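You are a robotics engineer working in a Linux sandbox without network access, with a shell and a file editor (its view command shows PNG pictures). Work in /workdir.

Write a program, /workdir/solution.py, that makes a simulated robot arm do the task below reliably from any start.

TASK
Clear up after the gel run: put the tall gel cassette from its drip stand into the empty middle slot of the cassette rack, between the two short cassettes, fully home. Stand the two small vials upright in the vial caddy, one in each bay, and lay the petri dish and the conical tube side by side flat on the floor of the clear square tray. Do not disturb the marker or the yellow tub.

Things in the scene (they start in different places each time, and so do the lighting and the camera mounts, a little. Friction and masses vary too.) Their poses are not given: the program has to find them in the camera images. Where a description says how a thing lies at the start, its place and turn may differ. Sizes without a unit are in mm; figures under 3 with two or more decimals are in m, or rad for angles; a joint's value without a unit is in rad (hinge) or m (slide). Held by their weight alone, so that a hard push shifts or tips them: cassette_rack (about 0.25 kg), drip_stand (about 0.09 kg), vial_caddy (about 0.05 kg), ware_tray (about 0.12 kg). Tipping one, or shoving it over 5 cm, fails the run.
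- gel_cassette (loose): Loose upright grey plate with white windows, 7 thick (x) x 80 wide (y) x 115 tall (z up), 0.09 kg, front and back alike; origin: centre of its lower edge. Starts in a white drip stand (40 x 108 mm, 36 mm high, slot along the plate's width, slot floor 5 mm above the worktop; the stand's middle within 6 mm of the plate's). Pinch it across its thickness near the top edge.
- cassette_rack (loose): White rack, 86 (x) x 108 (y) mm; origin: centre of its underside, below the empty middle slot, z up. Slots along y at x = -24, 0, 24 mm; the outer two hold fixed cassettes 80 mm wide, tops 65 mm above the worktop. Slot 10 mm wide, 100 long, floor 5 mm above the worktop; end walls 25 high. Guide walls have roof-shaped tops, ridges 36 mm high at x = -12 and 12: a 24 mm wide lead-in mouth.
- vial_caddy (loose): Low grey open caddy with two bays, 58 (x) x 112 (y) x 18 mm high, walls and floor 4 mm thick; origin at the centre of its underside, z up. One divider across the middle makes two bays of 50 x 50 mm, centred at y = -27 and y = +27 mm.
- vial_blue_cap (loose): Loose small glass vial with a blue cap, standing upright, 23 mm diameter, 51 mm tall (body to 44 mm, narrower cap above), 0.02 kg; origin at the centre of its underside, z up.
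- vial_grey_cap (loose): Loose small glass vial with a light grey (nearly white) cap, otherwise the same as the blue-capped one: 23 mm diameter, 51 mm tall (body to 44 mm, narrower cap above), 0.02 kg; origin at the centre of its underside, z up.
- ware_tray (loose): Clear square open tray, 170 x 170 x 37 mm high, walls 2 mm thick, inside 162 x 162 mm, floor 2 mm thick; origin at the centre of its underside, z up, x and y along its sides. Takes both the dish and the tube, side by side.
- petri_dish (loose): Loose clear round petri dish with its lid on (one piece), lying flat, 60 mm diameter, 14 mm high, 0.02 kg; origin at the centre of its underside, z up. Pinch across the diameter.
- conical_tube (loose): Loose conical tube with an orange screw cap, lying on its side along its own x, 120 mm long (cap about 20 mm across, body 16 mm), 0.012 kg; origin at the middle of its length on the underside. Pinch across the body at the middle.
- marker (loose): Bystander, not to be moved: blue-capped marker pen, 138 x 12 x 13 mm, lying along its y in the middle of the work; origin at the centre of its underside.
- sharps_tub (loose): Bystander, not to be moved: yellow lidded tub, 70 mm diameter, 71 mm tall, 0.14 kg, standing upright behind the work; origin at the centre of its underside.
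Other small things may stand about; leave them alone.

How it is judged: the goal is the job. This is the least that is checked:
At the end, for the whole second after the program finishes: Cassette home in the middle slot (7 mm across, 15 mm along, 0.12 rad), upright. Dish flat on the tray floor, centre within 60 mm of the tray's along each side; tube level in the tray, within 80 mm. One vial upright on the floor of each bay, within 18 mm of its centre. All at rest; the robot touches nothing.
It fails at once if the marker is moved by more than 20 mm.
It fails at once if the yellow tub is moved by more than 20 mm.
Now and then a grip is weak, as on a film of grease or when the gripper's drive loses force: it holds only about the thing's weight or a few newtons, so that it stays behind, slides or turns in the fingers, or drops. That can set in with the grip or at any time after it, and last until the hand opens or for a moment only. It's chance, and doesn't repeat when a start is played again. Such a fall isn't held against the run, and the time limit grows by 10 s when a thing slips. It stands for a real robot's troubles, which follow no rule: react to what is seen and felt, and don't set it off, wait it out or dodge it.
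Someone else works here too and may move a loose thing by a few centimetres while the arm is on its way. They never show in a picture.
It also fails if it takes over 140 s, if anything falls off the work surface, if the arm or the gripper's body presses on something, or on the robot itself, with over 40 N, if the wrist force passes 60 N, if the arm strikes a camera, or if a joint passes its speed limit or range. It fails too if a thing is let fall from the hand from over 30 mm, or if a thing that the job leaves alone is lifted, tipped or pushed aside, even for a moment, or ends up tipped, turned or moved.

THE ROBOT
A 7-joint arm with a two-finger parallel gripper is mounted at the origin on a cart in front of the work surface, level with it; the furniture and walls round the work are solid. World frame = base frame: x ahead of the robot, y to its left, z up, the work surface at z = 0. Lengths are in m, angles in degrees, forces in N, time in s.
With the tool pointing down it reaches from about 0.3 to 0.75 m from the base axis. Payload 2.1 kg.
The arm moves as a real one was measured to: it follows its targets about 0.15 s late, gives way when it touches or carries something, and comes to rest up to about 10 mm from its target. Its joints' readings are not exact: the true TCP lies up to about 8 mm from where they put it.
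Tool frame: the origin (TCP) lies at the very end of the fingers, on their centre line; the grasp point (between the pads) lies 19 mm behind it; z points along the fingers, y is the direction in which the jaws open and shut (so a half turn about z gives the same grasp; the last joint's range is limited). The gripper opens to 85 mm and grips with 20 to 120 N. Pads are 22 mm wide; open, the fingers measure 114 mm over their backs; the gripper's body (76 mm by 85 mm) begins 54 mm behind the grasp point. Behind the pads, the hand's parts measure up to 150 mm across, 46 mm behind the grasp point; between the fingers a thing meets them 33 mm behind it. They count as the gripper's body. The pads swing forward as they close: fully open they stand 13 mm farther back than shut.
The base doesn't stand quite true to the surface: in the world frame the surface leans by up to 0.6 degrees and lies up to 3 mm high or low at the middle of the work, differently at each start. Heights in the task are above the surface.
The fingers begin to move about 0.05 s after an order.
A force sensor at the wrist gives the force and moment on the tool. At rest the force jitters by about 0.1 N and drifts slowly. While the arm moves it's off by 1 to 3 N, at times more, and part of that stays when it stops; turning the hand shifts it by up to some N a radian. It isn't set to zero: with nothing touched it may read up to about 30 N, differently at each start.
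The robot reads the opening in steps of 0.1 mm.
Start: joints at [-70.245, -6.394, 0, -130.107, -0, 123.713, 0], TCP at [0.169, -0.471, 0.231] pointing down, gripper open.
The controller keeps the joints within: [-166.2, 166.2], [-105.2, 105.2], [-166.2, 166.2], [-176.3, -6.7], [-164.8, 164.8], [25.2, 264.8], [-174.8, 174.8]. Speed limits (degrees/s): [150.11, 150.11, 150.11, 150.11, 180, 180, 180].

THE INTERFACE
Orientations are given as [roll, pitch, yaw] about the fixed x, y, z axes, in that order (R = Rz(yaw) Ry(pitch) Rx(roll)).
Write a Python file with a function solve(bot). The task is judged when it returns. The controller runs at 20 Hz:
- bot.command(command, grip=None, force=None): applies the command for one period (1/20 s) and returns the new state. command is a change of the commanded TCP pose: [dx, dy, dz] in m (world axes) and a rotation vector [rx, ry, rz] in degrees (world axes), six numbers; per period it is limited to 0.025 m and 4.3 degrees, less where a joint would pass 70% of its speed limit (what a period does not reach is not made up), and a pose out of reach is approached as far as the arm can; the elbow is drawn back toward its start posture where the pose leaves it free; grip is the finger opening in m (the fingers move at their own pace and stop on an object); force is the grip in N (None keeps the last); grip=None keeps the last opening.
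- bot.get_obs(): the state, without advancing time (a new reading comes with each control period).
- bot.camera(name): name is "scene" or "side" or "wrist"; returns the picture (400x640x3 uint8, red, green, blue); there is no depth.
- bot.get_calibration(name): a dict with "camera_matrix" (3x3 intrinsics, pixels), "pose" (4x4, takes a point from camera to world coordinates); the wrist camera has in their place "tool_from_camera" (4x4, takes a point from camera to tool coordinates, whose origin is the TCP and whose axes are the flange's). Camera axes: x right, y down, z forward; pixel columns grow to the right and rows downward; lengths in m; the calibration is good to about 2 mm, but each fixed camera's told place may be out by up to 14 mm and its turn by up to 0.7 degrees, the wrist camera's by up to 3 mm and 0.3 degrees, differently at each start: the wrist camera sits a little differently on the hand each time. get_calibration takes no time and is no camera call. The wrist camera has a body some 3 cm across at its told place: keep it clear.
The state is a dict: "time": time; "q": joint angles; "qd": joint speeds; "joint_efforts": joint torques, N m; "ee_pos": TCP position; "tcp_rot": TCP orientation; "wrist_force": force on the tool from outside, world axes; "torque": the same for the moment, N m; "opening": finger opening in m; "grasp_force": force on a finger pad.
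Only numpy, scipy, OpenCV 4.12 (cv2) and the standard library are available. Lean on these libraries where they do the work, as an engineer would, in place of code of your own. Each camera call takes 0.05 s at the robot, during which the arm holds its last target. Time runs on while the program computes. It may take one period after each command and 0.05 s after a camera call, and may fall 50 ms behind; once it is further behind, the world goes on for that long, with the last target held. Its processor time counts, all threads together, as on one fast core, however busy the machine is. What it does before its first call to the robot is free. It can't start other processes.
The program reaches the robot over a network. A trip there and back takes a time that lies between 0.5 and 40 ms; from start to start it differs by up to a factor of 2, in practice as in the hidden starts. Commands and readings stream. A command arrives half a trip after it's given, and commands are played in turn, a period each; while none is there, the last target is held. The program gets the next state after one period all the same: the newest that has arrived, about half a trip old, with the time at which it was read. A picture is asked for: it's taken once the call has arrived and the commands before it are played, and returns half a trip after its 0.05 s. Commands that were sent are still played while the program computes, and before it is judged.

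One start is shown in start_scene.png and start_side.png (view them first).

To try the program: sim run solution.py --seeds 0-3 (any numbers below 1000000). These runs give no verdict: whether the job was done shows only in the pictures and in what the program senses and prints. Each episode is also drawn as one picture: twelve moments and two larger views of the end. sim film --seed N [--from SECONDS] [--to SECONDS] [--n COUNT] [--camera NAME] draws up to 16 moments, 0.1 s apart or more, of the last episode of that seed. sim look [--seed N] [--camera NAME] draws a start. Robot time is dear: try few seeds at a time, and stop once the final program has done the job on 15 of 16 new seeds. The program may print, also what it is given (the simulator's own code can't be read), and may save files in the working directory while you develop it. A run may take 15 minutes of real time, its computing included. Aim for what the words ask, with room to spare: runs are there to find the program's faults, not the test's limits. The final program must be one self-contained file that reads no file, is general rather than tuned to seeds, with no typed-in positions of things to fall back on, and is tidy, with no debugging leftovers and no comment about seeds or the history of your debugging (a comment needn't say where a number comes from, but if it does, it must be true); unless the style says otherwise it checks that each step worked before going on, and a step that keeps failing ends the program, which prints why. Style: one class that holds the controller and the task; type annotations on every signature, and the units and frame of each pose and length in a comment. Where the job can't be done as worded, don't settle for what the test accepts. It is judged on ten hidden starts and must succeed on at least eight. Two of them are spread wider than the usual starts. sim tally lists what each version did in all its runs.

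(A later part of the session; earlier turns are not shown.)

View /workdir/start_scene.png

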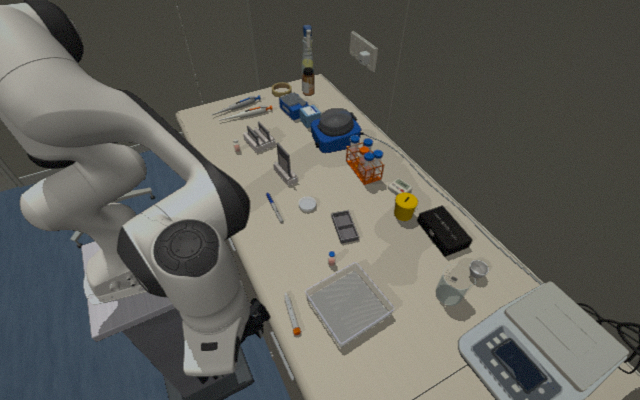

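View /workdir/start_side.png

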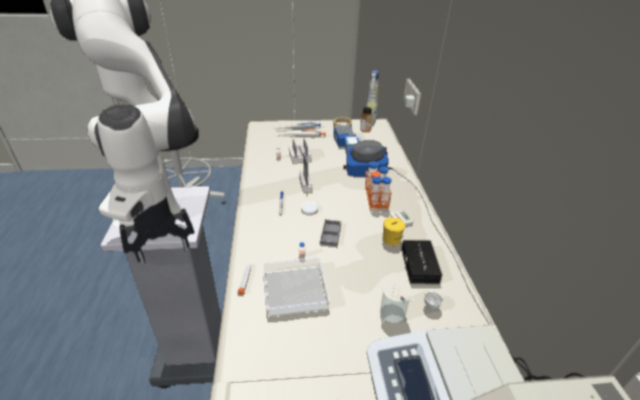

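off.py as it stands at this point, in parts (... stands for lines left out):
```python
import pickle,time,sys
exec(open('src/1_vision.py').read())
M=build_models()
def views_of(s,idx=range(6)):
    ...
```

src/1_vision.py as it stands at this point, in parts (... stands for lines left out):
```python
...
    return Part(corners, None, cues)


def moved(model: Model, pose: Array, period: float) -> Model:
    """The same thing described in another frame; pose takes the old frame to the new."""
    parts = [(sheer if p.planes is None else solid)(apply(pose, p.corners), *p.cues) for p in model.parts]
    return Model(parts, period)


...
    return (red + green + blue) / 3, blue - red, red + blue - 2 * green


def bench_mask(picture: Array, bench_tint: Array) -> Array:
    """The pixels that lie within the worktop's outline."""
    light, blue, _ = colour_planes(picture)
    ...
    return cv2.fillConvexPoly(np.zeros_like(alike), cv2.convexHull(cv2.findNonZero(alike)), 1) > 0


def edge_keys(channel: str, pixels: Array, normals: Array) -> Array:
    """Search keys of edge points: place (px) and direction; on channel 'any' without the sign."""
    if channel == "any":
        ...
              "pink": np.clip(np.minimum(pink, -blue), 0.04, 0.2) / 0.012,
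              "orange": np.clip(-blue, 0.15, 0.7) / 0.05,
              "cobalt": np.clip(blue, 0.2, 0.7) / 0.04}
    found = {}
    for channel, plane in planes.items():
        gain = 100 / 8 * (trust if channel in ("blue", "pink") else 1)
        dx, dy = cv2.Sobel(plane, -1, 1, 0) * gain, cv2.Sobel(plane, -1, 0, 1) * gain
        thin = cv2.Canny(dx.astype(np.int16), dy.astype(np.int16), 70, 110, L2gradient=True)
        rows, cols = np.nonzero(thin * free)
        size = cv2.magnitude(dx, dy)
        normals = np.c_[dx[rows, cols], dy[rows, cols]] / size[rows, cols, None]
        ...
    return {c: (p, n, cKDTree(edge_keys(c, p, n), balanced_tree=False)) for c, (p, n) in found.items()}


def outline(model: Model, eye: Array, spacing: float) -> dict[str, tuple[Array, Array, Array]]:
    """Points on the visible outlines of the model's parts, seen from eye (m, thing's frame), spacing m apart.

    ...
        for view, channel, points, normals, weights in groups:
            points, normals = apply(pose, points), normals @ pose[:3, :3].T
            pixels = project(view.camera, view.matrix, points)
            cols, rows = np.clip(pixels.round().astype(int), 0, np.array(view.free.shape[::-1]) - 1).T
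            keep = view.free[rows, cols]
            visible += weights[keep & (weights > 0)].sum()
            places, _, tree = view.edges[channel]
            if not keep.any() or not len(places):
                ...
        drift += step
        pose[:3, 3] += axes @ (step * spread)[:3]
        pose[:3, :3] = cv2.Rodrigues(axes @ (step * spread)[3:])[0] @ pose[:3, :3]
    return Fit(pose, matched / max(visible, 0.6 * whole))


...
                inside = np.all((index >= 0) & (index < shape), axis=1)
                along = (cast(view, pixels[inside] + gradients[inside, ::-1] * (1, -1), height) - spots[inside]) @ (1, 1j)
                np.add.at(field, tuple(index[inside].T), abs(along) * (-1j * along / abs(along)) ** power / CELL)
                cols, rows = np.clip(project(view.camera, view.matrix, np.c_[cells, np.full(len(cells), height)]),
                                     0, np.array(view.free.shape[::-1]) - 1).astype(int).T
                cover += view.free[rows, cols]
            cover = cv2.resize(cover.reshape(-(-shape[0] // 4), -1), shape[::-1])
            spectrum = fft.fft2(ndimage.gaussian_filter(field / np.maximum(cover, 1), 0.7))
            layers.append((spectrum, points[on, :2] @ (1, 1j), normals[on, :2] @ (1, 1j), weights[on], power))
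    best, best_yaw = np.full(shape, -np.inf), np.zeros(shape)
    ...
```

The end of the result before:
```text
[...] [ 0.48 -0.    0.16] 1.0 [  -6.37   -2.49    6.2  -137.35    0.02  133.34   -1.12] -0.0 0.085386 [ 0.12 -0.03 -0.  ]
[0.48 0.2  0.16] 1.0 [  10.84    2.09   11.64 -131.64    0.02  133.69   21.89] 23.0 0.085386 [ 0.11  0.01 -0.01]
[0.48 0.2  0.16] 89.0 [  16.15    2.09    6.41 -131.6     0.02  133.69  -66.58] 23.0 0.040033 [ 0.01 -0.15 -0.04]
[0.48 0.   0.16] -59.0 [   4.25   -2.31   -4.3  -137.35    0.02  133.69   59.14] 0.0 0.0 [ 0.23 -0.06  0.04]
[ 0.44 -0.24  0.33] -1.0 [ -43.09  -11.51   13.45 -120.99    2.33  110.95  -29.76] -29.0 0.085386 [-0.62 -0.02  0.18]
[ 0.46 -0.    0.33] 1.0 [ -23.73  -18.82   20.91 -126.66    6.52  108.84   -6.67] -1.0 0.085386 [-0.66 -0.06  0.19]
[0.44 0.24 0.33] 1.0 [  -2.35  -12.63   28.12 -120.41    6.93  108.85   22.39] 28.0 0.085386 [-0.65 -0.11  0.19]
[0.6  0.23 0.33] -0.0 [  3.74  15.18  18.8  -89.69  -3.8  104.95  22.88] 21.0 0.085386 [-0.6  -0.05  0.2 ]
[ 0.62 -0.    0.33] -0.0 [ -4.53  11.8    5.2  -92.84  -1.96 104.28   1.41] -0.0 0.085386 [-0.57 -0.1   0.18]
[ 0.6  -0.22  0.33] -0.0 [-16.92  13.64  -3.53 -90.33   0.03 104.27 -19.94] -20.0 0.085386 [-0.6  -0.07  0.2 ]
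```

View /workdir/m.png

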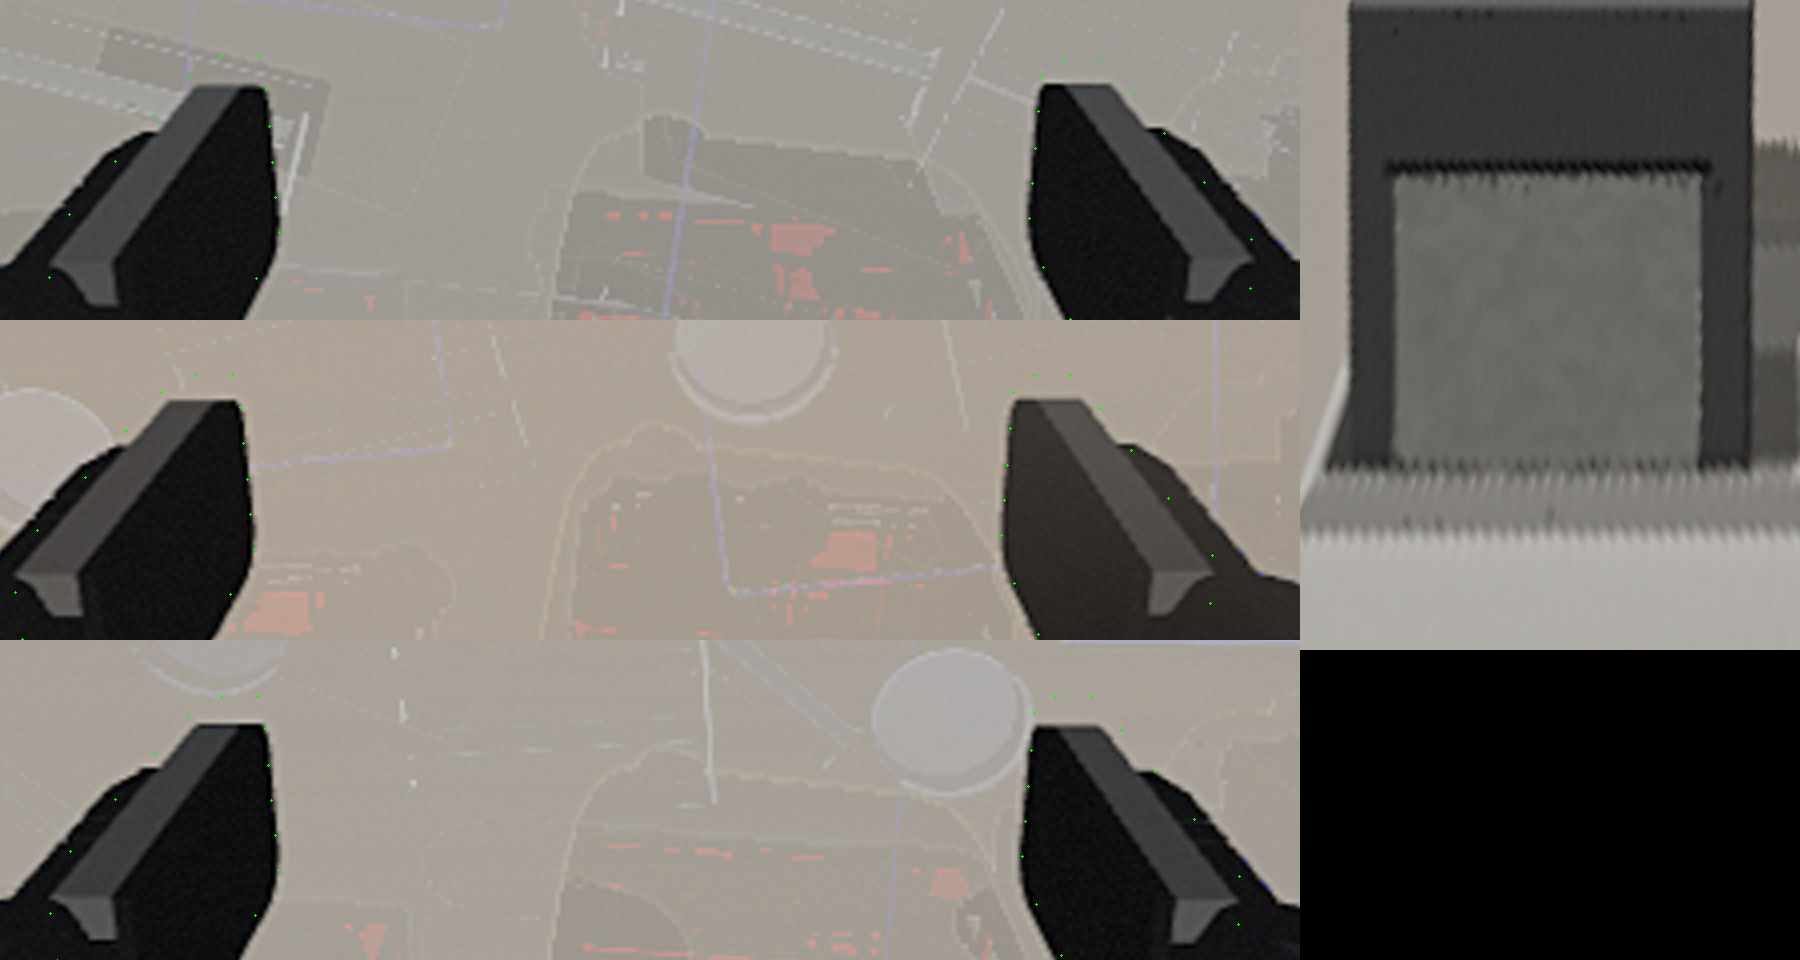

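```bash
cd /workdir; cat > src/2_task.py <<'E'


# ------------------------------------------------------------------------------------- the hand's shape
# A stance is the hand's pose as five numbers, world: the TCP's x, y, z (m), then yaw and pitch (rad).
# At zero yaw and pitch the tool points down and its x axis ahead; the jaws' axis always stays level.
def tool_pose(stance: Array) -> Array:
    """The tool's pose (world) in a stance."""
    pose = make_pose(stance[:3])
    pose[:3, :3] = Rotation.from_euler("xyz", (np.pi, stance[4], stance[3])).as_matrix()
    return pose


def stance_of(pose: Array) -> Array:
    """The stance nearest to a tool pose (world)."""
    return np.r_[pose[:3, 3], np.arctan2(pose[0, 1], -pose[1, 1]), np.arctan2(-pose[2, 0], -pose[2, 2])]


def raised(stance: Array, height: float) -> Array:
    """The stance this much higher (m, world)."""
    return stance + (0, 0, height, 0, 0)


def setback(opening: float) -> float:
    """How far (m, tool z) the fingertips stand behind the TCP at this opening (m)."""
    return 0.05715 * (0.9945 - np.sqrt(1 - (opening / 0.1143 - 0.1045) ** 2))


def filled(xs: Sequence[float], ys: Sequence[float], zs: Sequence[float], step: float = 6) -> Array:
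    """Points (m) that fill a box; its bounds and their spacing in mm."""
    return box(*(np.linspace(b[0], b[-1], int(np.ceil(abs(b[-1] - b[0]) / step)) + 1) for b in (xs, ys, zs)))


def hand_points(opening: float) -> Array:
    """Points (m, tool frame) on the outside of the fingers, hand, camera and wrist at this opening (m)."""
    inner, back = 500 * opening, 1000 * setback(opening)
    knuckle = min(75, 58 + inner / 2)
    rings = [(0, 11, inner + 7), (10, 11, inner + 9), (20, 14, inner + 15), (30, 14, inner + 18),
             (41, 19, (inner + 18 + knuckle) / 2), (52, 19, knuckle)]   # mm: behind the tips, half width, reach
    half = np.vstack([filled((-x, x), (inner, y), (-back - z,), 12) for z, x, y in rings]
                     + [filled((-38, 38), (0, 43), (-73,), 20), filled((-19, 19), (0, knuckle), (-90,), 20),
                        filled((-88, 40), (0, 25), (-125,), 20), filled((-50, 50), (0, 50), (-170, -290), 50)])
    return np.vstack([half, half * (1, -1, 1)])


def build_bulk() -> dict[str, Array]:
    """Points (m, thing's frame) that fill the room each thing takes; the figures are in mm."""
    def walls(x: float, y: float, top: float) -> Array:
        return np.vstack([filled((-x, x), (s * y,), (4, top)) for s in (-1, 1)]
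                         + [filled((s * x,), (-y, y), (4, top)) for s in (-1, 1)])

    vial = drum(*((11.5, z) for z in np.linspace(0, 51, 8)))[::2]
    return {
        "cassette": filled((-3, 3), (-40, 40), (0, 115)), "stand": filled((-20, 20), (-54, 54), (0, 34)),
        "rack": np.vstack([filled((-43, 43), (-54, 54), (0, 34))] + [filled((x,), (-40, 40), (36, 65)) for x in (-27, 27)]),
        "caddy": np.vstack([walls(28, 55, 18), filled((-28, 28), (0,), (18,))]), "tray": walls(83, 83, 37),
        "dish": drum((30, 0), (30, 7), (30, 14), (15, 14)), "tube": filled((-60, 60), (-8, 8), (1, 17)),
        "blue vial": vial, "grey vial": vial, "marker": filled((-6, 6), (-69, 69), (0, 13)),
    }


# ---------------------------------------------------------------------------------------------- the task
PERIOD = 0.05                 # s, control period
LAG = 4                       # periods by which the readings trail the orders
OPEN = 0.085                  # m, widest opening
SURVEY = [(0.44, -0.24), (0.46, 0), (0.44, 0.24), (0.60, 0.22), (0.62, 0), (0.60, -0.22)]   # m, world, TCP
SURVEY_HEIGHT = 0.33          # m, world, TCP
WORK_LOW, WORK_HIGH = np.array([0.24, -0.5]), np.array([0.78, 0.5])   # m, world: the part of the bench in reach
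SEEN = 0.36                   # least score at which a thing counts as seen
TRIES = 5                     # attempts at each thing
TIME_LIMIT = 137.0            # s
SLIP_ALLOWANCE = 10.0         # s

# home: where it belongs; seat: height of its origin there above the worktop, m; width: across the pinch, m;
# opening: of the fingers on the way in, m; tips: height of the fingertips above its origin, m; force: grip, N.
Job = namedtuple("Job", "home seat width opening tips force")
JOBS = {
    "cassette": Job("rack", 0.005, 0.007, 0.050, 0.085, 70),
    "blue vial": Job("caddy", 0.004, 0.023, 0.055, 0.022, 40),
    "grey vial": Job("caddy", 0.004, 0.023, 0.055, 0.022, 40),
    "dish": Job("tray", 0.002, 0.060, 0.082, 0.002, 40),
    "tube": Job("tray", 0.002, 0.016, 0.040, 0.002, 40),
}
# tool: the tool's pose in the thing's frame; width, opening: as in Job, m; clearance: m.
Grasp = namedtuple("Grasp", "tool width opening clearance")


class ClearUp:
    """The arm's controller and the task. A step that fails raises RuntimeError with the reason."""

    def __init__(self, bot: Any) -> None:
        self.models, self.bulk = build_models(), build_bulk()
        self.bot = bot
        calibration = bot.get_calibration("wrist")
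        self.matrix = np.array(calibration["camera_matrix"])    # px
        self.mount = np.array(calibration["tool_from_camera"])  # the camera's pose, tool frame
        self.state = bot.get_obs()
        self.sent = self.measured()                 # tool pose last ordered, world
        self.stance = stance_of(self.sent)          # stance last asked for
        self.trail = [self.sent] * LAG              # tool poses lately asked for, world
        self.trim = np.zeros(6)                     # added to the orders against friction: m and rad, world
        self.grip, self.force = OPEN, 40.0          # m, N
        self.tint = np.zeros(2)                     # the worktop's blueness and pinkness
        self.poses: dict[str, Array] = {}           # the things' poses, world
        self.heights: list[tuple] = []              # worktop soundings: x, y, z and z's error, m, world
        self.clutter = np.zeros((0, 3))             # points in all other things, m, world
        self.held: str | None = None
        self.in_hand = np.eye(4)                    # the held thing's pose, tool frame
        self.held_width = 0.0                       # m
        self.deadline = TIME_LIMIT                  # s

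    def say(self, text: str) -> None:
        print(f"{self.state['time']:6.1f} s  {text}")

    # ---- motion
    def measured(self) -> Array:
        """The tool's pose (world) as the joints read it."""
        return make_pose(self.state["ee_pos"], Rotation.from_euler("xyz", self.state["tcp_rot"], degrees=True).as_rotvec())

    def step(self, stance: Array, gain: float | Array = 0.0) -> Array:
        """Order a stance for one period and trim out this share of the error; returns the error (m, rad, world)."""
        self.stance, wanted = stance, tool_pose(stance)
        order = make_pose(wanted[:3, 3] + self.trim[:3])
        order[:3, :3] = cv2.Rodrigues(self.trim[3:])[0] @ wanted[:3, :3]
        change = np.r_[order[:3, 3] - self.sent[:3, 3], np.degrees(turn_between(self.sent, order))]
        self.state, self.sent = self.bot.command(change, grip=self.grip, force=self.force), order
        self.trail = self.trail[1:] + [wanted]
        now = self.measured()
        error = np.r_[self.trail[0][:3, 3] - now[:3, 3], turn_between(now, self.trail[0])]
        self.trim += gain * error
        if self.held and self.state["opening"] < self.held_width - min(0.008, 0.5 * self.held_width):
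            name, self.held = self.held, None
            self.poses[name] = now @ self.in_hand
            self.deadline += SLIP_ALLOWANCE
            raise RuntimeError(f"the {name} slipped out of the fingers")
        return error

    def wait(self, seconds: float) -> None:
        for _ in range(round(seconds / PERIOD)):
            self.step(self.stance)

    def move(self, *stances: Array, speed: float = 0.32) -> None:
        """Pass through the stances on straight legs with rounded corners, at about this mean speed (m/s)."""
        start, legs = self.stance, np.diff([self.stance, *stances], axis=0)
        lengths, turns = np.linalg.norm(legs[:, :3], axis=1), np.linalg.norm(legs[:, 3:], axis=1)
        spans = np.max([lengths / speed, np.sqrt(lengths / 0.28), turns / 0.9, np.sqrt(turns / 2), 0.05 + 0 * turns], axis=0)
        begins = np.r_[0, np.cumsum(spans[:-1] - 0.35 * np.minimum(spans[:-1], spans[1:]))]
        for tick in range(1, int(np.ceil((begins[-1] + spans[-1]) / PERIOD)) + 1):
            share = np.clip((tick * PERIOD - begins) / spans, 0, 1)
            self.step(start + (share ** 2 * (3 - 2 * share)) @ legs)

    def settle(self, within: float = 0.001) -> None:
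        """Hold the stance until the TCP is this near it (m) and true in its turn, or for a second at most."""
        self.wait(LAG * PERIOD)
        for _ in range(20):
            error = self.step(self.stance, 0.16)
            if np.linalg.norm(error[:3]) < within and np.linalg.norm(error[3:]) < 7 * within:
                break

    def feel_down(self, lowest: float, push: float, speed: float = 0.025) -> bool:
        """Lower the TCP (m/s) until it meets this upward force (N; True) or reaches this height (m, world)."""
        rest = np.zeros(3)
        for _ in range(3):
            self.step(self.stance)
            rest += self.state["wrist_force"] / 3
        while self.state["ee_pos"][2] > lowest and self.stance[2] > lowest - 0.02:
            load = self.state["wrist_force"] - rest
            if load[2] > push or np.linalg.norm(load) > push + 8:
                return True
            self.step(raised(self.stance, -speed * PERIOD), np.array([1, 1, 0, 1, 1, 1]) * 0.1 * (np.linalg.norm(load) < 2))
        return False

    def work_fingers(self, opening: float) -> None:
        """Order an opening (m) and wait until the fingers stand still."""
        self.grip = opening
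        self.wait(0.2)
        for _ in range(30):
            before = self.state["opening"]
            self.step(self.stance)
            if abs(self.state["opening"] - before) < 0.0003:
                break

    # ---- seeing
    def snap(self) -> tuple[Array, Array]:
        """A wrist picture and the tool's pose (world) when it was taken."""
        picture = self.bot.camera("wrist")
        self.state = self.bot.get_obs()
        return picture, self.measured()

    def make_view(self, picture: Array, tool: Array, hide_held: bool = True) -> View:
        """Edges of a picture taken at this tool pose (world), leaving out the hand and what it holds."""
        free = np.zeros(picture.shape[:2], np.uint8)
        inner, back = 500 * self.state["opening"], 1000 * setback(self.state["opening"])
        knuckles = project(self.mount, self.matrix, box((-11,), (0,), (-back - 22,)))
        free[2:int(knuckles[0, 1]) + 18, 2:-2] = 1
        shapes = [np.vstack([box((-10, 13), (s * (inner - 1), s * (inner + 9)), (1 - back,)),
                             box((-13, 13), (s * (inner - 1), s * (inner + 19)), (-back - 20, -back - 40))]) for s in (-1, 1)]
        if self.held and hide_held:
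            shapes.append(apply(self.in_hand, self.bulk[self.held]))
        for shape in shapes:
            ring = cv2.convexHull(project(self.mount, self.matrix, shape).round().astype(np.int32))
            cv2.polylines(cv2.fillConvexPoly(free, ring, 0), [ring], True, 0, 7)
        return View(tool @ self.mount, self.matrix, free > 0, find_edges(picture, free > 0, self.tint))

    def look(self) -> View:
        return self.make_view(*self.snap())

    def centre_camera(self, pictures: Sequence[Array]) -> None:
        """Correct the camera's mount along the jaws' axis from where the open fingers show in the pictures."""
        backdrop = np.max(pictures, axis=0)   # only the fingers are dark in all of them
        free = np.ones(backdrop.shape[:2], bool)
        free[290:] = False
        inner, back = 500 * self.state["opening"], 1000 * setback(self.state["opening"]) + 3
        pads = [solid(box((-9, 11), (s * inner, s * (inner + 6.5)), (-back, -50)), ("light", -1, 1.0)) for s in (-1, 1)]
        fit = refine(Model(pads, 0), np.eye(4), [View(self.mount, self.matrix, free, find_edges(backdrop, free, self.tint))],
                     (0.004, 0.004, 0.004, 0, 0, 0), gates=(10, 8, 6, 4, 3, 2, 2))
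        if fit.score > 0.25:
            self.mount[1, 3] -= fit.pose[1, 3]

    def worktop(self, place: Array) -> float:
        """Height of the worktop (m, world) at a place (m, world): a plane through the soundings, the near ones first."""
        soundings = np.array(self.heights).reshape(-1, 4)
        offsets = soundings[:, :2] - place[:2]
        weights = 1 / np.hypot(soundings[:, 3], 0.006 * np.linalg.norm(offsets, axis=1))
        rows = np.vstack([np.c_[np.ones(len(offsets)), offsets] * weights[:, None], np.diag(1 / np.array([0.005, 0.008, 0.008]))])
        return np.linalg.lstsq(rows, np.r_[soundings[:, 2] * weights, 0, 0, 0], rcond=None)[0][0]

    def survey(self) -> None:
        """Photograph the bench from above and find every thing on it."""
        shots = []
        for x, y in SURVEY:
            self.move(np.array([x, y, SURVEY_HEIGHT, 0, 0]), speed=0.36)
            self.wait(0.3)
            shots.append(self.snap())
        self.tint = np.median([plane[60:240:4, ::4] for plane in colour_planes(shots[1][0])[1:]], axis=(1, 2))
        self.centre_camera([picture for picture, _ in shots])
        views = [on_bench(self.make_view(*shot), shot[0], self.tint) for shot in shots]
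        for name in ("rack", "tray", "dish", "blue vial", "grey vial", "marker", "tube", "caddy", "cassette"):
            model, rise = self.models[name], 0.005 * (name == "cassette")
            yaws = np.arange(0, model.period or 0.01, 0.052 if name == "tray" else 0.105)
            taken = cKDTree(self.obstacles()[:, :2])
            guesses = [pose for pose in propose(model, views, WORK_LOW, WORK_HIGH, rise, yaws, 40)
                       if taken.query(pose[:2, 3])[0] > 0.01][:6 if name in ("cassette", "caddy") else 3]
            fit = max((refine(model, pose, views, (0.01, 0.01, 0.005, 0, 0, 0.1)) for pose in guesses), key=lambda f: f.score)
            self.say(f"{name} at {fit.pose[:3, 3].round(3)}, score {fit.score:.2f}")
            if fit.score < 0.25:
                raise RuntimeError(f"the {name} is nowhere to be seen")
            self.poses[name] = fit.pose
            if name != "tray":
                self.heights.append((*fit.pose[:2, 3], fit.pose[2, 3] - rise, 0.004))
        self.poses["stand"] = make_pose((0, 0, -0.005)) @ self.poses["cassette"]
        self.clutter = find_clutter([picture for picture, _ in shots], views, self.tint, self.obstacles())

    def track(self, name: str, view: View, reach: float = 0.06) -> float:
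        """Find a thing again within this reach (m) of where it was; returns the score."""
        model, before = self.models[name], self.poses[name]
        rest = make_pose((*-before[:2, 3], 0)) @ before
        floor = self.worktop(before[:3, 3])
        rest[2, 3] = self.rise(name)
        yaws = np.linspace(-0.42, 0.42, 9) if model.period else np.zeros(1)
        guesses = [make_pose((*before[:2, 3], floor))]
        guesses += propose(moved(model, rest), [view], before[:2, 3] - reach, before[:2, 3] + reach, floor, yaws, 3)
        fits = [refine(model, guess @ rest, [view], (0.01, 0.01, 0.001, 0, 0, 0.1 * bool(model.period))) for guess in guesses]
        fit = max(fits, key=lambda f: f.score - 0.05 * (np.linalg.norm(f.pose[:2, 3] - before[:2, 3]) > 0.008))
        if fit.score >= SEEN:
            self.poses[name] = fit.pose
        return fit.score

    def rise(self, name: str) -> float:
        """Height (m) of a thing's origin above the worktop as it rests now."""
        if name not in JOBS:
            return 0.0
        job = JOBS[name]
        inside = apply(np.linalg.inv(self.poses[job.home]), self.poses[name][:3, 3])
        return job.seat * (name == "cassette" or np.all(abs(inside[:2]) < self.bulk[job.home][:, :2].max(axis=0)))

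    # ---- planning
    def obstacles(self, *leave_out: str | None) -> Array:
        """Points (m, world) in all known things but these."""
        return np.vstack([np.full((1, 3), -1.0)] + [apply(pose, self.bulk[name]) for name, pose in self.poses.items()
                                                    if name not in leave_out])

    def gauge(self, *leave_out: str | None) -> Callable[[Array], float]:
        """A function that gives the clearance (m, up to 0.03) of points (m, world) from all things but these."""
        known, other = cKDTree(self.obstacles(*leave_out)), cKDTree(self.clutter)

        def clearance(points: Array) -> float:
            return min(0.03, known.query(points, distance_upper_bound=0.03)[0].min(),
                       other.query(points, distance_upper_bound=0.03)[0].min() + 0.004)
        return clearance

    def strain(self, stance: Array) -> float:
        """A cost (in m of clearance) for turning far from the present stance or toward the arm's limits."""
        wrist = apply(tool_pose(stance), np.array([0, 0, -0.27]))
        twist = abs(stance[3] - np.arctan2(wrist[1], wrist[0]))
        reach = np.hypot(*wrist[:2])
        return (0.0015 * abs(stance[3] - self.stance[3]) + 0.002 * twist + 0.1 * max(twist - 2.2, 0)
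                + 0.5 * max(0.3 - reach, reach - 0.73, 0) * (abs(stance[4]) > 0.2))

    def choose_grasp(self, name: str) -> Grasp:
        """The pinch with the most room round the hand."""
        job, pose = JOBS[name], self.poses[name]
        yaws = {"cassette": (np.pi / 2, -np.pi / 2), "tube": (0, np.pi)}.get(name, np.arange(24) * np.pi / 12)
        clearance, hand = self.gauge(name), hand_points(job.opening)
        tools = [tool_pose(np.array([0, 0, job.tips - setback(job.width), yaw, 0])) for yaw in yaws]
        grasps = [Grasp(tool, job.width, job.opening, clearance(apply(pose @ tool, hand))) for tool in tools]
        return max(grasps, key=lambda g: min(g.clearance, 0.02) - self.strain(stance_of(pose @ g.tool)))

    def berths(self, name: str) -> list[Array]:
        """The poses in which a thing may be set down, in the frame of its home."""
        job = JOBS[name]
        circle = np.arange(24) * np.pi / 12
        if name == "cassette":
            spots = [(0, 0, 0), (0, 0, np.pi)]
        elif job.home == "caddy":
            spots = [(0, y, yaw) for y in (-0.027, 0.027) for yaw in circle]
        elif name == "dish":
            spots = [(-0.036 * np.sin(side), 0.036 * np.cos(side), yaw) for side in circle[::6] for yaw in circle]
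        else:
            spots = [(-0.034 * np.sin(side), 0.034 * np.cos(side), side + flip) for side in circle[::6] for flip in (0, np.pi)]
        return [make_pose((x, y, job.seat), (0, 0, yaw)) for x, y, yaw in spots]

    def choose_berth(self, name: str) -> Array:
        """The free pose (frame of its home) for the held thing that leaves the most room round the hand."""
        job = JOBS[name]
        home, hand = self.poses[job.home], hand_points(self.held_width + 0.014)
        for_hand, for_thing = self.gauge(name), self.gauge(name, job.home)

        def merit(berth: Array) -> float:
            tool = home @ berth @ np.linalg.inv(self.in_hand)
            room = for_thing(apply(home @ berth, self.bulk[name]))
            return min(for_hand(apply(tool, hand)), room, 0.02) - self.strain(stance_of(tool)) - (room < 0.012)
        return max(self.berths(name), key=merit)

    def travel(self, goal: Array) -> None:
        """Go to a stance by rising, crossing clear above everything on the way, and coming down."""
        points = hand_points(max(self.grip, self.state["opening"]))[::2]
        if self.held:
            points = np.vstack([points, apply(self.in_hand, self.bulk[self.held])[::3]])
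        swept = np.vstack([apply(tool_pose(between * (1, 1, 0, 1, 1)), points) for between in np.linspace(self.stance, goal, 30)])
        tops, solids = np.zeros((140, 200), np.float32), np.vstack([self.obstacles(self.held), self.clutter])

        def cells(spots: Array) -> tuple:
            return tuple(np.clip((spots[:, :2] / 0.008 + (0, 100)).astype(int), 0, np.array(tops.shape) - 1).T)
        np.maximum.at(tops, cells(solids), solids[:, 2])
        tops = cv2.dilate(tops, cv2.getStructuringElement(cv2.MORPH_ELLIPSE, (9, 9)))
        height = max(np.max(tops[cells(swept)] - swept[:, 2]) + 0.035, min(goal[2], self.stance[2]))
        if goal[2] > height and self.stance[2] < height:
            self.move(raised(self.stance, height - self.stance[2]), goal)
        else:
            self.move(raised(self.stance, max(height - self.stance[2], 0)), raised(goal, max(height - goal[2], 0)), goal)

    # ---- the steps of a job
    def sight(self, name: str, aim: Callable[[], Array], height: float, ahead: float) -> None:
        """Look at a thing from this high (m) above the stance that aim() gives, and this far ahead of it (m, tool x)."""
        for extra in (0, 0.1):
            stance = aim()
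            self.travel(stance + (ahead * np.cos(stance[3]), ahead * np.sin(stance[3]), height + extra, 0, 0))
            self.wait(0.3)
            if self.track(name, self.look(), 0.06 + extra / 2) >= SEEN:
                return
        raise RuntimeError(f"the {name} is not where it was")

    def line_up(self, name: str, aim: Callable[[], Array], height: float) -> Array:
        """Stand this high (m) above aim(), following the thing if it has moved; returns the last aim."""
        for _ in range(3):
            stance = aim()
            self.move(raised(stance, height))
            self.settle(0.003)
            self.track(name, self.look(), 0.05)
            if np.linalg.norm((aim() - stance)[:2]) < 0.006:
                return aim()
        raise RuntimeError(f"the {name} does not stay in one place")

    def pick(self, name: str) -> None:
        job, grasp = JOBS[name], self.choose_grasp(name)

        def aim() -> Array:
            return stance_of(self.poses[name] @ grasp.tool)
        self.grip, self.force = grasp.opening, job.force
        self.sight(name, aim, 0.11, 0.0)
        grasp = self.choose_grasp(name)
        top = apply(self.poses[name], self.bulk[name])[:, 2].max()
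        stance = self.line_up(name, aim, max(top - aim()[2] + 0.018, 0.05))
        self.move(raised(stance, self.stance[2] - stance[2]))
        self.settle()
        if job.tips < 0.01:
            floor = stance[2] + setback(grasp.width) - job.tips
            touch = floor - setback(self.state["opening"])
            self.move(raised(stance, touch + 0.016 - stance[2]), speed=0.08)
            if not self.feel_down(touch - 0.012, 3) or self.state["ee_pos"][2] > touch + 0.009:
                raise RuntimeError(f"the fingers did not find the worktop beside the {name}")
            error = self.state["ee_pos"][2] - touch
            self.heights.append((*stance[:2], self.worktop(stance) + error, 0.001))
            self.poses[name][2, 3] += error
            self.move(raised(stance, error))
        else:
            self.move(raised(stance, top - stance[2] + 0.008), speed=0.1)
            if self.feel_down(stance[2] + 0.006, 5, 0.045):
                raise RuntimeError(f"the fingers struck something on the way down to the {name}")
            self.move(stance)
        self.settle()
        self.work_fingers(0.0)
        if abs(self.state["opening"] - grasp.width) > 0.0045:
            raise RuntimeError(f"the fingers closed to {self.state['opening'] * 1000:.0f} mm on the {name}")
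        self.in_hand = np.linalg.inv(self.measured()) @ self.poses[name]
        self.in_hand[1, 3] = np.linalg.inv(grasp.tool)[1, 3]
        self.in_hand[:3, :3] = grasp.tool[:3, :3].T
        self.held, self.held_width = name, self.state["opening"]
        self.move(raised(self.stance, 0.045), speed=0.1)

    def place(self, name: str) -> None:
        job, berth = JOBS[name], self.choose_berth(name)

        def aim() -> Array:
            return stance_of(self.poses[job.home] @ berth @ np.linalg.inv(self.in_hand))
        rim = max(self.bulk[job.home][:, 2].max(), 0.055 * (job.home == "caddy"))
        self.sight(job.home, aim, 0.1 + 0.05 * (job.home == "tray"), 0.03)
        berth = self.choose_berth(name)
        stance = self.line_up(job.home, aim, rim + 0.015)
        self.move(raised(stance, self.stance[2] - stance[2]))
        self.settle()
        self.move(raised(stance, 0.042 if name == "cassette" else 0.022), speed=0.08)
        if not self.feel_down(stance[2] - 0.012, 3 + 3 * (name == "cassette"), 0.03):
            raise RuntimeError(f"the {name} met nothing to stand on")
        early = self.state["ee_pos"][2] - stance[2]
        self.say(f"contact {early * 1000:.1f} mm early")
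        if early > 0.01:
            raise RuntimeError(f"the {name} stopped {early * 1000:.0f} mm short of its place")
        self.move(raised(self.stance, 0.003))
        self.poses[name] = self.poses[job.home] @ berth
        self.held = None
        self.work_fingers(min(self.held_width + 0.016, OPEN))
        self.move(raised(self.stance, 0.08), speed=0.15)
        self.wait(0.2)
        view = self.look()
        self.say(f"{self.track(job.home, view, 0.02):.2f} {self.track(name, view, 0.03):.2f} "
                 f"{(1000 * apply(np.linalg.inv(self.poses[job.home]), self.poses[name][:3, 3])).round(1)} {berth[:3, 3]}")

    def run(self) -> None:
        self.survey()
        for name in JOBS:
            self.pick(name)
            self.place(name)


def solve(bot: Any) -> None:
    task = ClearUp(bot)
    try:
        task.run()
    except RuntimeError as reason:
        task.say(f"giving up: {reason}")
E
python3 - <<'E'
s=open('src/1_vision.py').read()
a=s.index("def bench_mask");b=s.index("def edge_keys")
s=s[:a]+s[b:]
s=s.replace('''def moved(model: Model, pose: Array, period: float) -> Model:''','''def moved(model: Model, pose: Array) -> Model:''').replace("return Model(parts, period)","return Model(parts, model.period)")
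s=s.replace('''    found = {}
''','''    plain = free & (cv2.dilate((abs(blue) * trust > 0.25).astype(np.uint8), np.ones((5, 5), np.uint8)) == 0)
    found = {}
''').replace("np.nonzero(thin * free)",'np.nonzero(thin * (plain if channel in ("light", "blue") else free))')
s=s.replace('''def outline(''','''def on_bench(view: View, picture: Array, bench_tint: Array) -> View:
    """The view without the edges that lie on or beyond the worktop's near border."""
    light, blue, _ = (plane[::2, ::2] for plane in colour_planes(picture))
    alike = (abs(blue - bench_tint[0]) < 0.03) & (light > np.percentile(light, 70) - 0.35)
    alike = cv2.morphologyEx(alike.astype(np.uint8), cv2.MORPH_OPEN, np.ones((13, 13), np.uint8))
    alike[len(alike) // 2:] = 1
    bench = cv2.fillConvexPoly(np.zeros(picture.shape[:2], np.uint8), 2 * cv2.convexHull(cv2.findNonZero(alike)), 1) > 0
    edges = {}
    for channel, (pixels, normals, _) in view.edges.items():
        keep = pick_pixels(bench, pixels)
        edges[channel] = (pixels[keep], normals[keep], cKDTree(edge_keys(channel, pixels[keep], normals[keep])))
    return view._replace(free=view.free & bench, edges=edges)


def find_clutter(pictures: Sequence[Array], views: Sequence[View], bench_tint: Array, known: Array) -> Array:
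    """Points (m, world) that may lie in other things than the known points: the space no view shows to be empty."""
    grid = np.stack(np.mgrid[0.28:0.9:0.008, -0.56:0.56:0.008, 0.004:0.14:0.012], axis=-1)
    empty, seen = np.zeros(grid.shape[:3], bool), np.zeros(grid.shape[:3], bool)
    for picture, view in zip(pictures, views):
        light, blue, _ = colour_planes(picture)
        thing = (blue > bench_tint[0] + 0.025) | (blue < bench_tint[0] - 0.2) | (light < np.percentile(light, 70) - 1.2)
        thing = cv2.morphologyEx(thing.astype(np.uint8), cv2.MORPH_CLOSE, np.ones((7, 7), np.uint8)) > 0
        pixels = project(view.camera, view.matrix, grid.reshape(-1, 3))
        seen |= pick_pixels(view.free, pixels).reshape(seen.shape)
        empty |= pick_pixels(view.free & ~thing, pixels).reshape(seen.shape)
    outlines = cKDTree(known[:, :2]).query(grid[:, :, 0, :2], distance_upper_bound=0.02)[0] < 0.02
    base = ndimage.binary_opening(seen[:, :, 0] & ~empty[:, :, 0] & ~ndimage.binary_fill_holes(outlines), np.ones((2, 2)))
    return grid[base[:, :, None] & np.logical_and.accumulate(~empty, axis=2)]


def outline(''')
s=s.replace('''def cast(''','''def pick_pixels(mask: Array, pixels: Array) -> Array:
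    """A mask's values at these pixels; those outside the picture take the border's."""
    cols, rows = np.clip(pixels.round().astype(int), 0, np.array(mask.shape[::-1]) - 1).T
    return mask[rows, cols]


def cast(''')
s=s.replace('''            cols, rows = np.clip(pixels.round().astype(int), 0, np.array(view.free.shape[::-1]) - 1).T
            keep = view.free[rows, cols]
''','''            keep = pick_pixels(view.free, pixels)
''')
s=s.replace('''                cols, rows = np.clip(project(view.camera, view.matrix, np.c_[cells, np.full(len(cells), height)]),
                                     0, np.array(view.free.shape[::-1]) - 1).astype(int).T
                cover += view.free[rows, cols]
''','''                cover += pick_pixels(view.free, project(view.camera, view.matrix, np.c_[cells, np.full(len(cells), height)]))
''').replace("field / np.maximum(cover, 1)","field / (cover + 1)")
s=s.replace("matched / max(visible, 0.6 * whole))","matched / max(visible, whole * (0.6 if len(views) == 1 else 1.5)))")
open('src/1_vision.py','w').write(s)
E
cat > off2.py <<'E'
import pickle,time,sys
exec(open('src/1_vision.py').read()+open('src/2_task.py').read())
from off import draw
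class Bot:
    def __init__(s,k): s.D=pickle.load(open(f'data/a{k}.pkl','rb'));s.i=-1
    def get_calibration(s,n): return s.D['cal'][n]
    def get_obs(s): return s.D['shots'][max(s.i,0)][1]
    def camera(s,n): s.i+=1;return s.D['shots'][s.i][0]
out=[]
for k in range(3,15):
    t=ClearUp(Bot(k));t.move=t.wait=lambda *a,**k:None;L=[];t.say=lambda x:L.append(x[:4]+x[-5:]);t0=time.process_time();t.survey();t1=time.process_time()
    print(k,L,'%.2f'%(t1-t0),[(n[:4],round(t.choose_grasp(n).clearance*1e3)) for n in JOBS],'%.2f'%(time.process_time()-t1),t.worktop(np.array([.5,0])).round(4))
    m=np.zeros((330,560,3),np.uint8)
    for P,c in((t.clutter,2),(t.obstacles()[1:],1)):
        for p in P[np.argsort(P[:,2])]:
            col=[0,0,0];col[c]=int(60+p[2]*1400);cv2.circle(m,(int(p[1]*500+280),int(p[0]*500-120)),2,col,-1)
    out.append(m)
cv2.imwrite('m.png',np.vstack([np.hstack(out[i:i+3]) for i in(0,3,6,9)]))
t.state['opening']=.085;I=[]
for k in (8,9,10):
    im,o=Bot(0).D['shots'][k];t.state=o;v=t.make_view(im,t.measured());I.append(np.where(v.free[...,None],im,im//2+100))
cv2.imwrite('m2.png',np.hstack(I))
E
export OMP_NUM_THREADS=1 OPENBLAS_NUM_THREADS=1; python3 off2.py
```

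View /workdir/m.png

View /workdir/m2.png

```text
3 ['rack 0.69', 'tray 0.55', 'dish 0.58', 'blue 0.56', 'grey 0.50', 'mark 0.74', 'tube 0.68', 'cadd 0.73', 'cass 0.63'] 2.25 [('cass', 30), ('blue', 20), ('grey', 30), ('dish', 26), ('tube', 30)] 0.03 -0.0003
4 ['rack 0.71', 'tray 0.59', 'dish 0.42', 'blue 0.55', 'grey 0.56', 'mark 0.75', 'tube 0.73', 'cadd 0.69', 'cass 0.71'] 2.40 [('cass', 30), ('blue', 30), ('grey', 22), ('dish', 30), ('tube', 30)] 0.04 0.0011
5 ['rack 0.69', 'tray 0.59', 'dish 0.44', 'blue 0.51', 'grey 0.57', 'mark 0.52', 'tube 0.65', 'cadd 0.66', 'cass 0.59'] 2.23 [('cass', 30), ('blue', 21), ('grey', 21), ('dish', 23), ('tube', 30)] 0.03 -0.0004
6 ['rack 0.54', 'tray 0.52', 'dish 0.49', 'blue 0.50', 'grey 0.49', 'mark 0.81', 'tube 0.74', 'cadd 0.59', 'cass 0.42'] 2.23 [('cass', 30), ('blue', 30), ('grey', 30), ('dish', 30), ('tube', 30)] 0.03 0.0013
7 ['rack 0.77', 'tray 0.56', 'dish 0.58', 'blue 0.62', 'grey 0.64', 'mark 0.71', 'tube 0.92', 'cadd 0.61', 'cass 0.55'] 2.29 [('cass', 29), ('blue', 30), ('grey', 30), ('dish', 30), ('tube', 20)] 0.03 0.0016
8 ['rack 0.68', 'tray 0.55', 'dish 0.56', 'blue 0.54', 'grey 0.57', 'mark 0.54', 'tube 0.75', 'cadd 0.62', 'cass 0.60'] 2.26 [('cass', 30), ('blue', 25), ('grey', 30), ('dish', 30), ('tube', 30)] 0.03 0.0013
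9 ['rack 0.65', 'tray 0.59', 'dish 0.77', 'blue 0.51', 'grey 0.54', 'mark 0.75', 'tube 0.64', 'cadd 0.63', 'cass 0.66'] 2.21 [('cass', 30), ('blue', 30), ('grey', 30), ('dish', 30), ('tube', 30)] 0.03 0.0015
10 ['rack 0.75', 'tray 0.74', 'dish 0.60', 'blue 0.60', 'grey 0.70', 'mark 0.85', 'tube 0.69', 'cadd 0.65', 'cass 0.66'] 2.19 [('cass', 30), ('blue', 22), ('grey', 30), ('dish', 30), ('tube', 30)] 0.03 0.0011
11 ['rack 0.74', 'tray 0.69', 'dish 0.71', 'blue 0.59', 'grey 0.48', 'mark 0.64', 'tube 0.85', 'cadd 0.57', 'cass 0.58'] 2.24 [('cass', 30), ('blue', 30), ('grey', 30), ('dish', 30), ('tube', 30)] 0.03 -0.0016
12 ['rack 0.74', 'tray 0.55', 'dish 0.52', 'blue 0.49', 'grey 0.51', 'mark 0.70', 'tube 0.65', 'cadd 0.59', 'cass 0.68'] 2.22 [('cass', 30), ('blue', 21), ('grey', 30), ('dish', 21), ('tube', 24)] 0.03 0.0019
13 ['rack 0.70', 'tray 0.55', 'dish 0.65', 'blue 0.56', 'grey 0.71', 'mark 0.79', 'tube 0.62', 'cadd 0.70', 'cass 0.59'] 2.30 [('cass', 30), ('blue', 19), ('grey', 30), ('dish', 30), ('tube', 2)] 0.03 0.0016
14 ['rack 0.75', 'tray 0.60', 'dish 0.74', 'blue 0.57', 'grey 0.50', 'mark 0.70', 'tube 0.69', 'cadd 0.65', 'cass 0.62'] 2.14 [('cass', 30), ('blue', 30), ('grey', 30), ('dish', 30), ('tube', 27)] 0.03 -0.0008
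```

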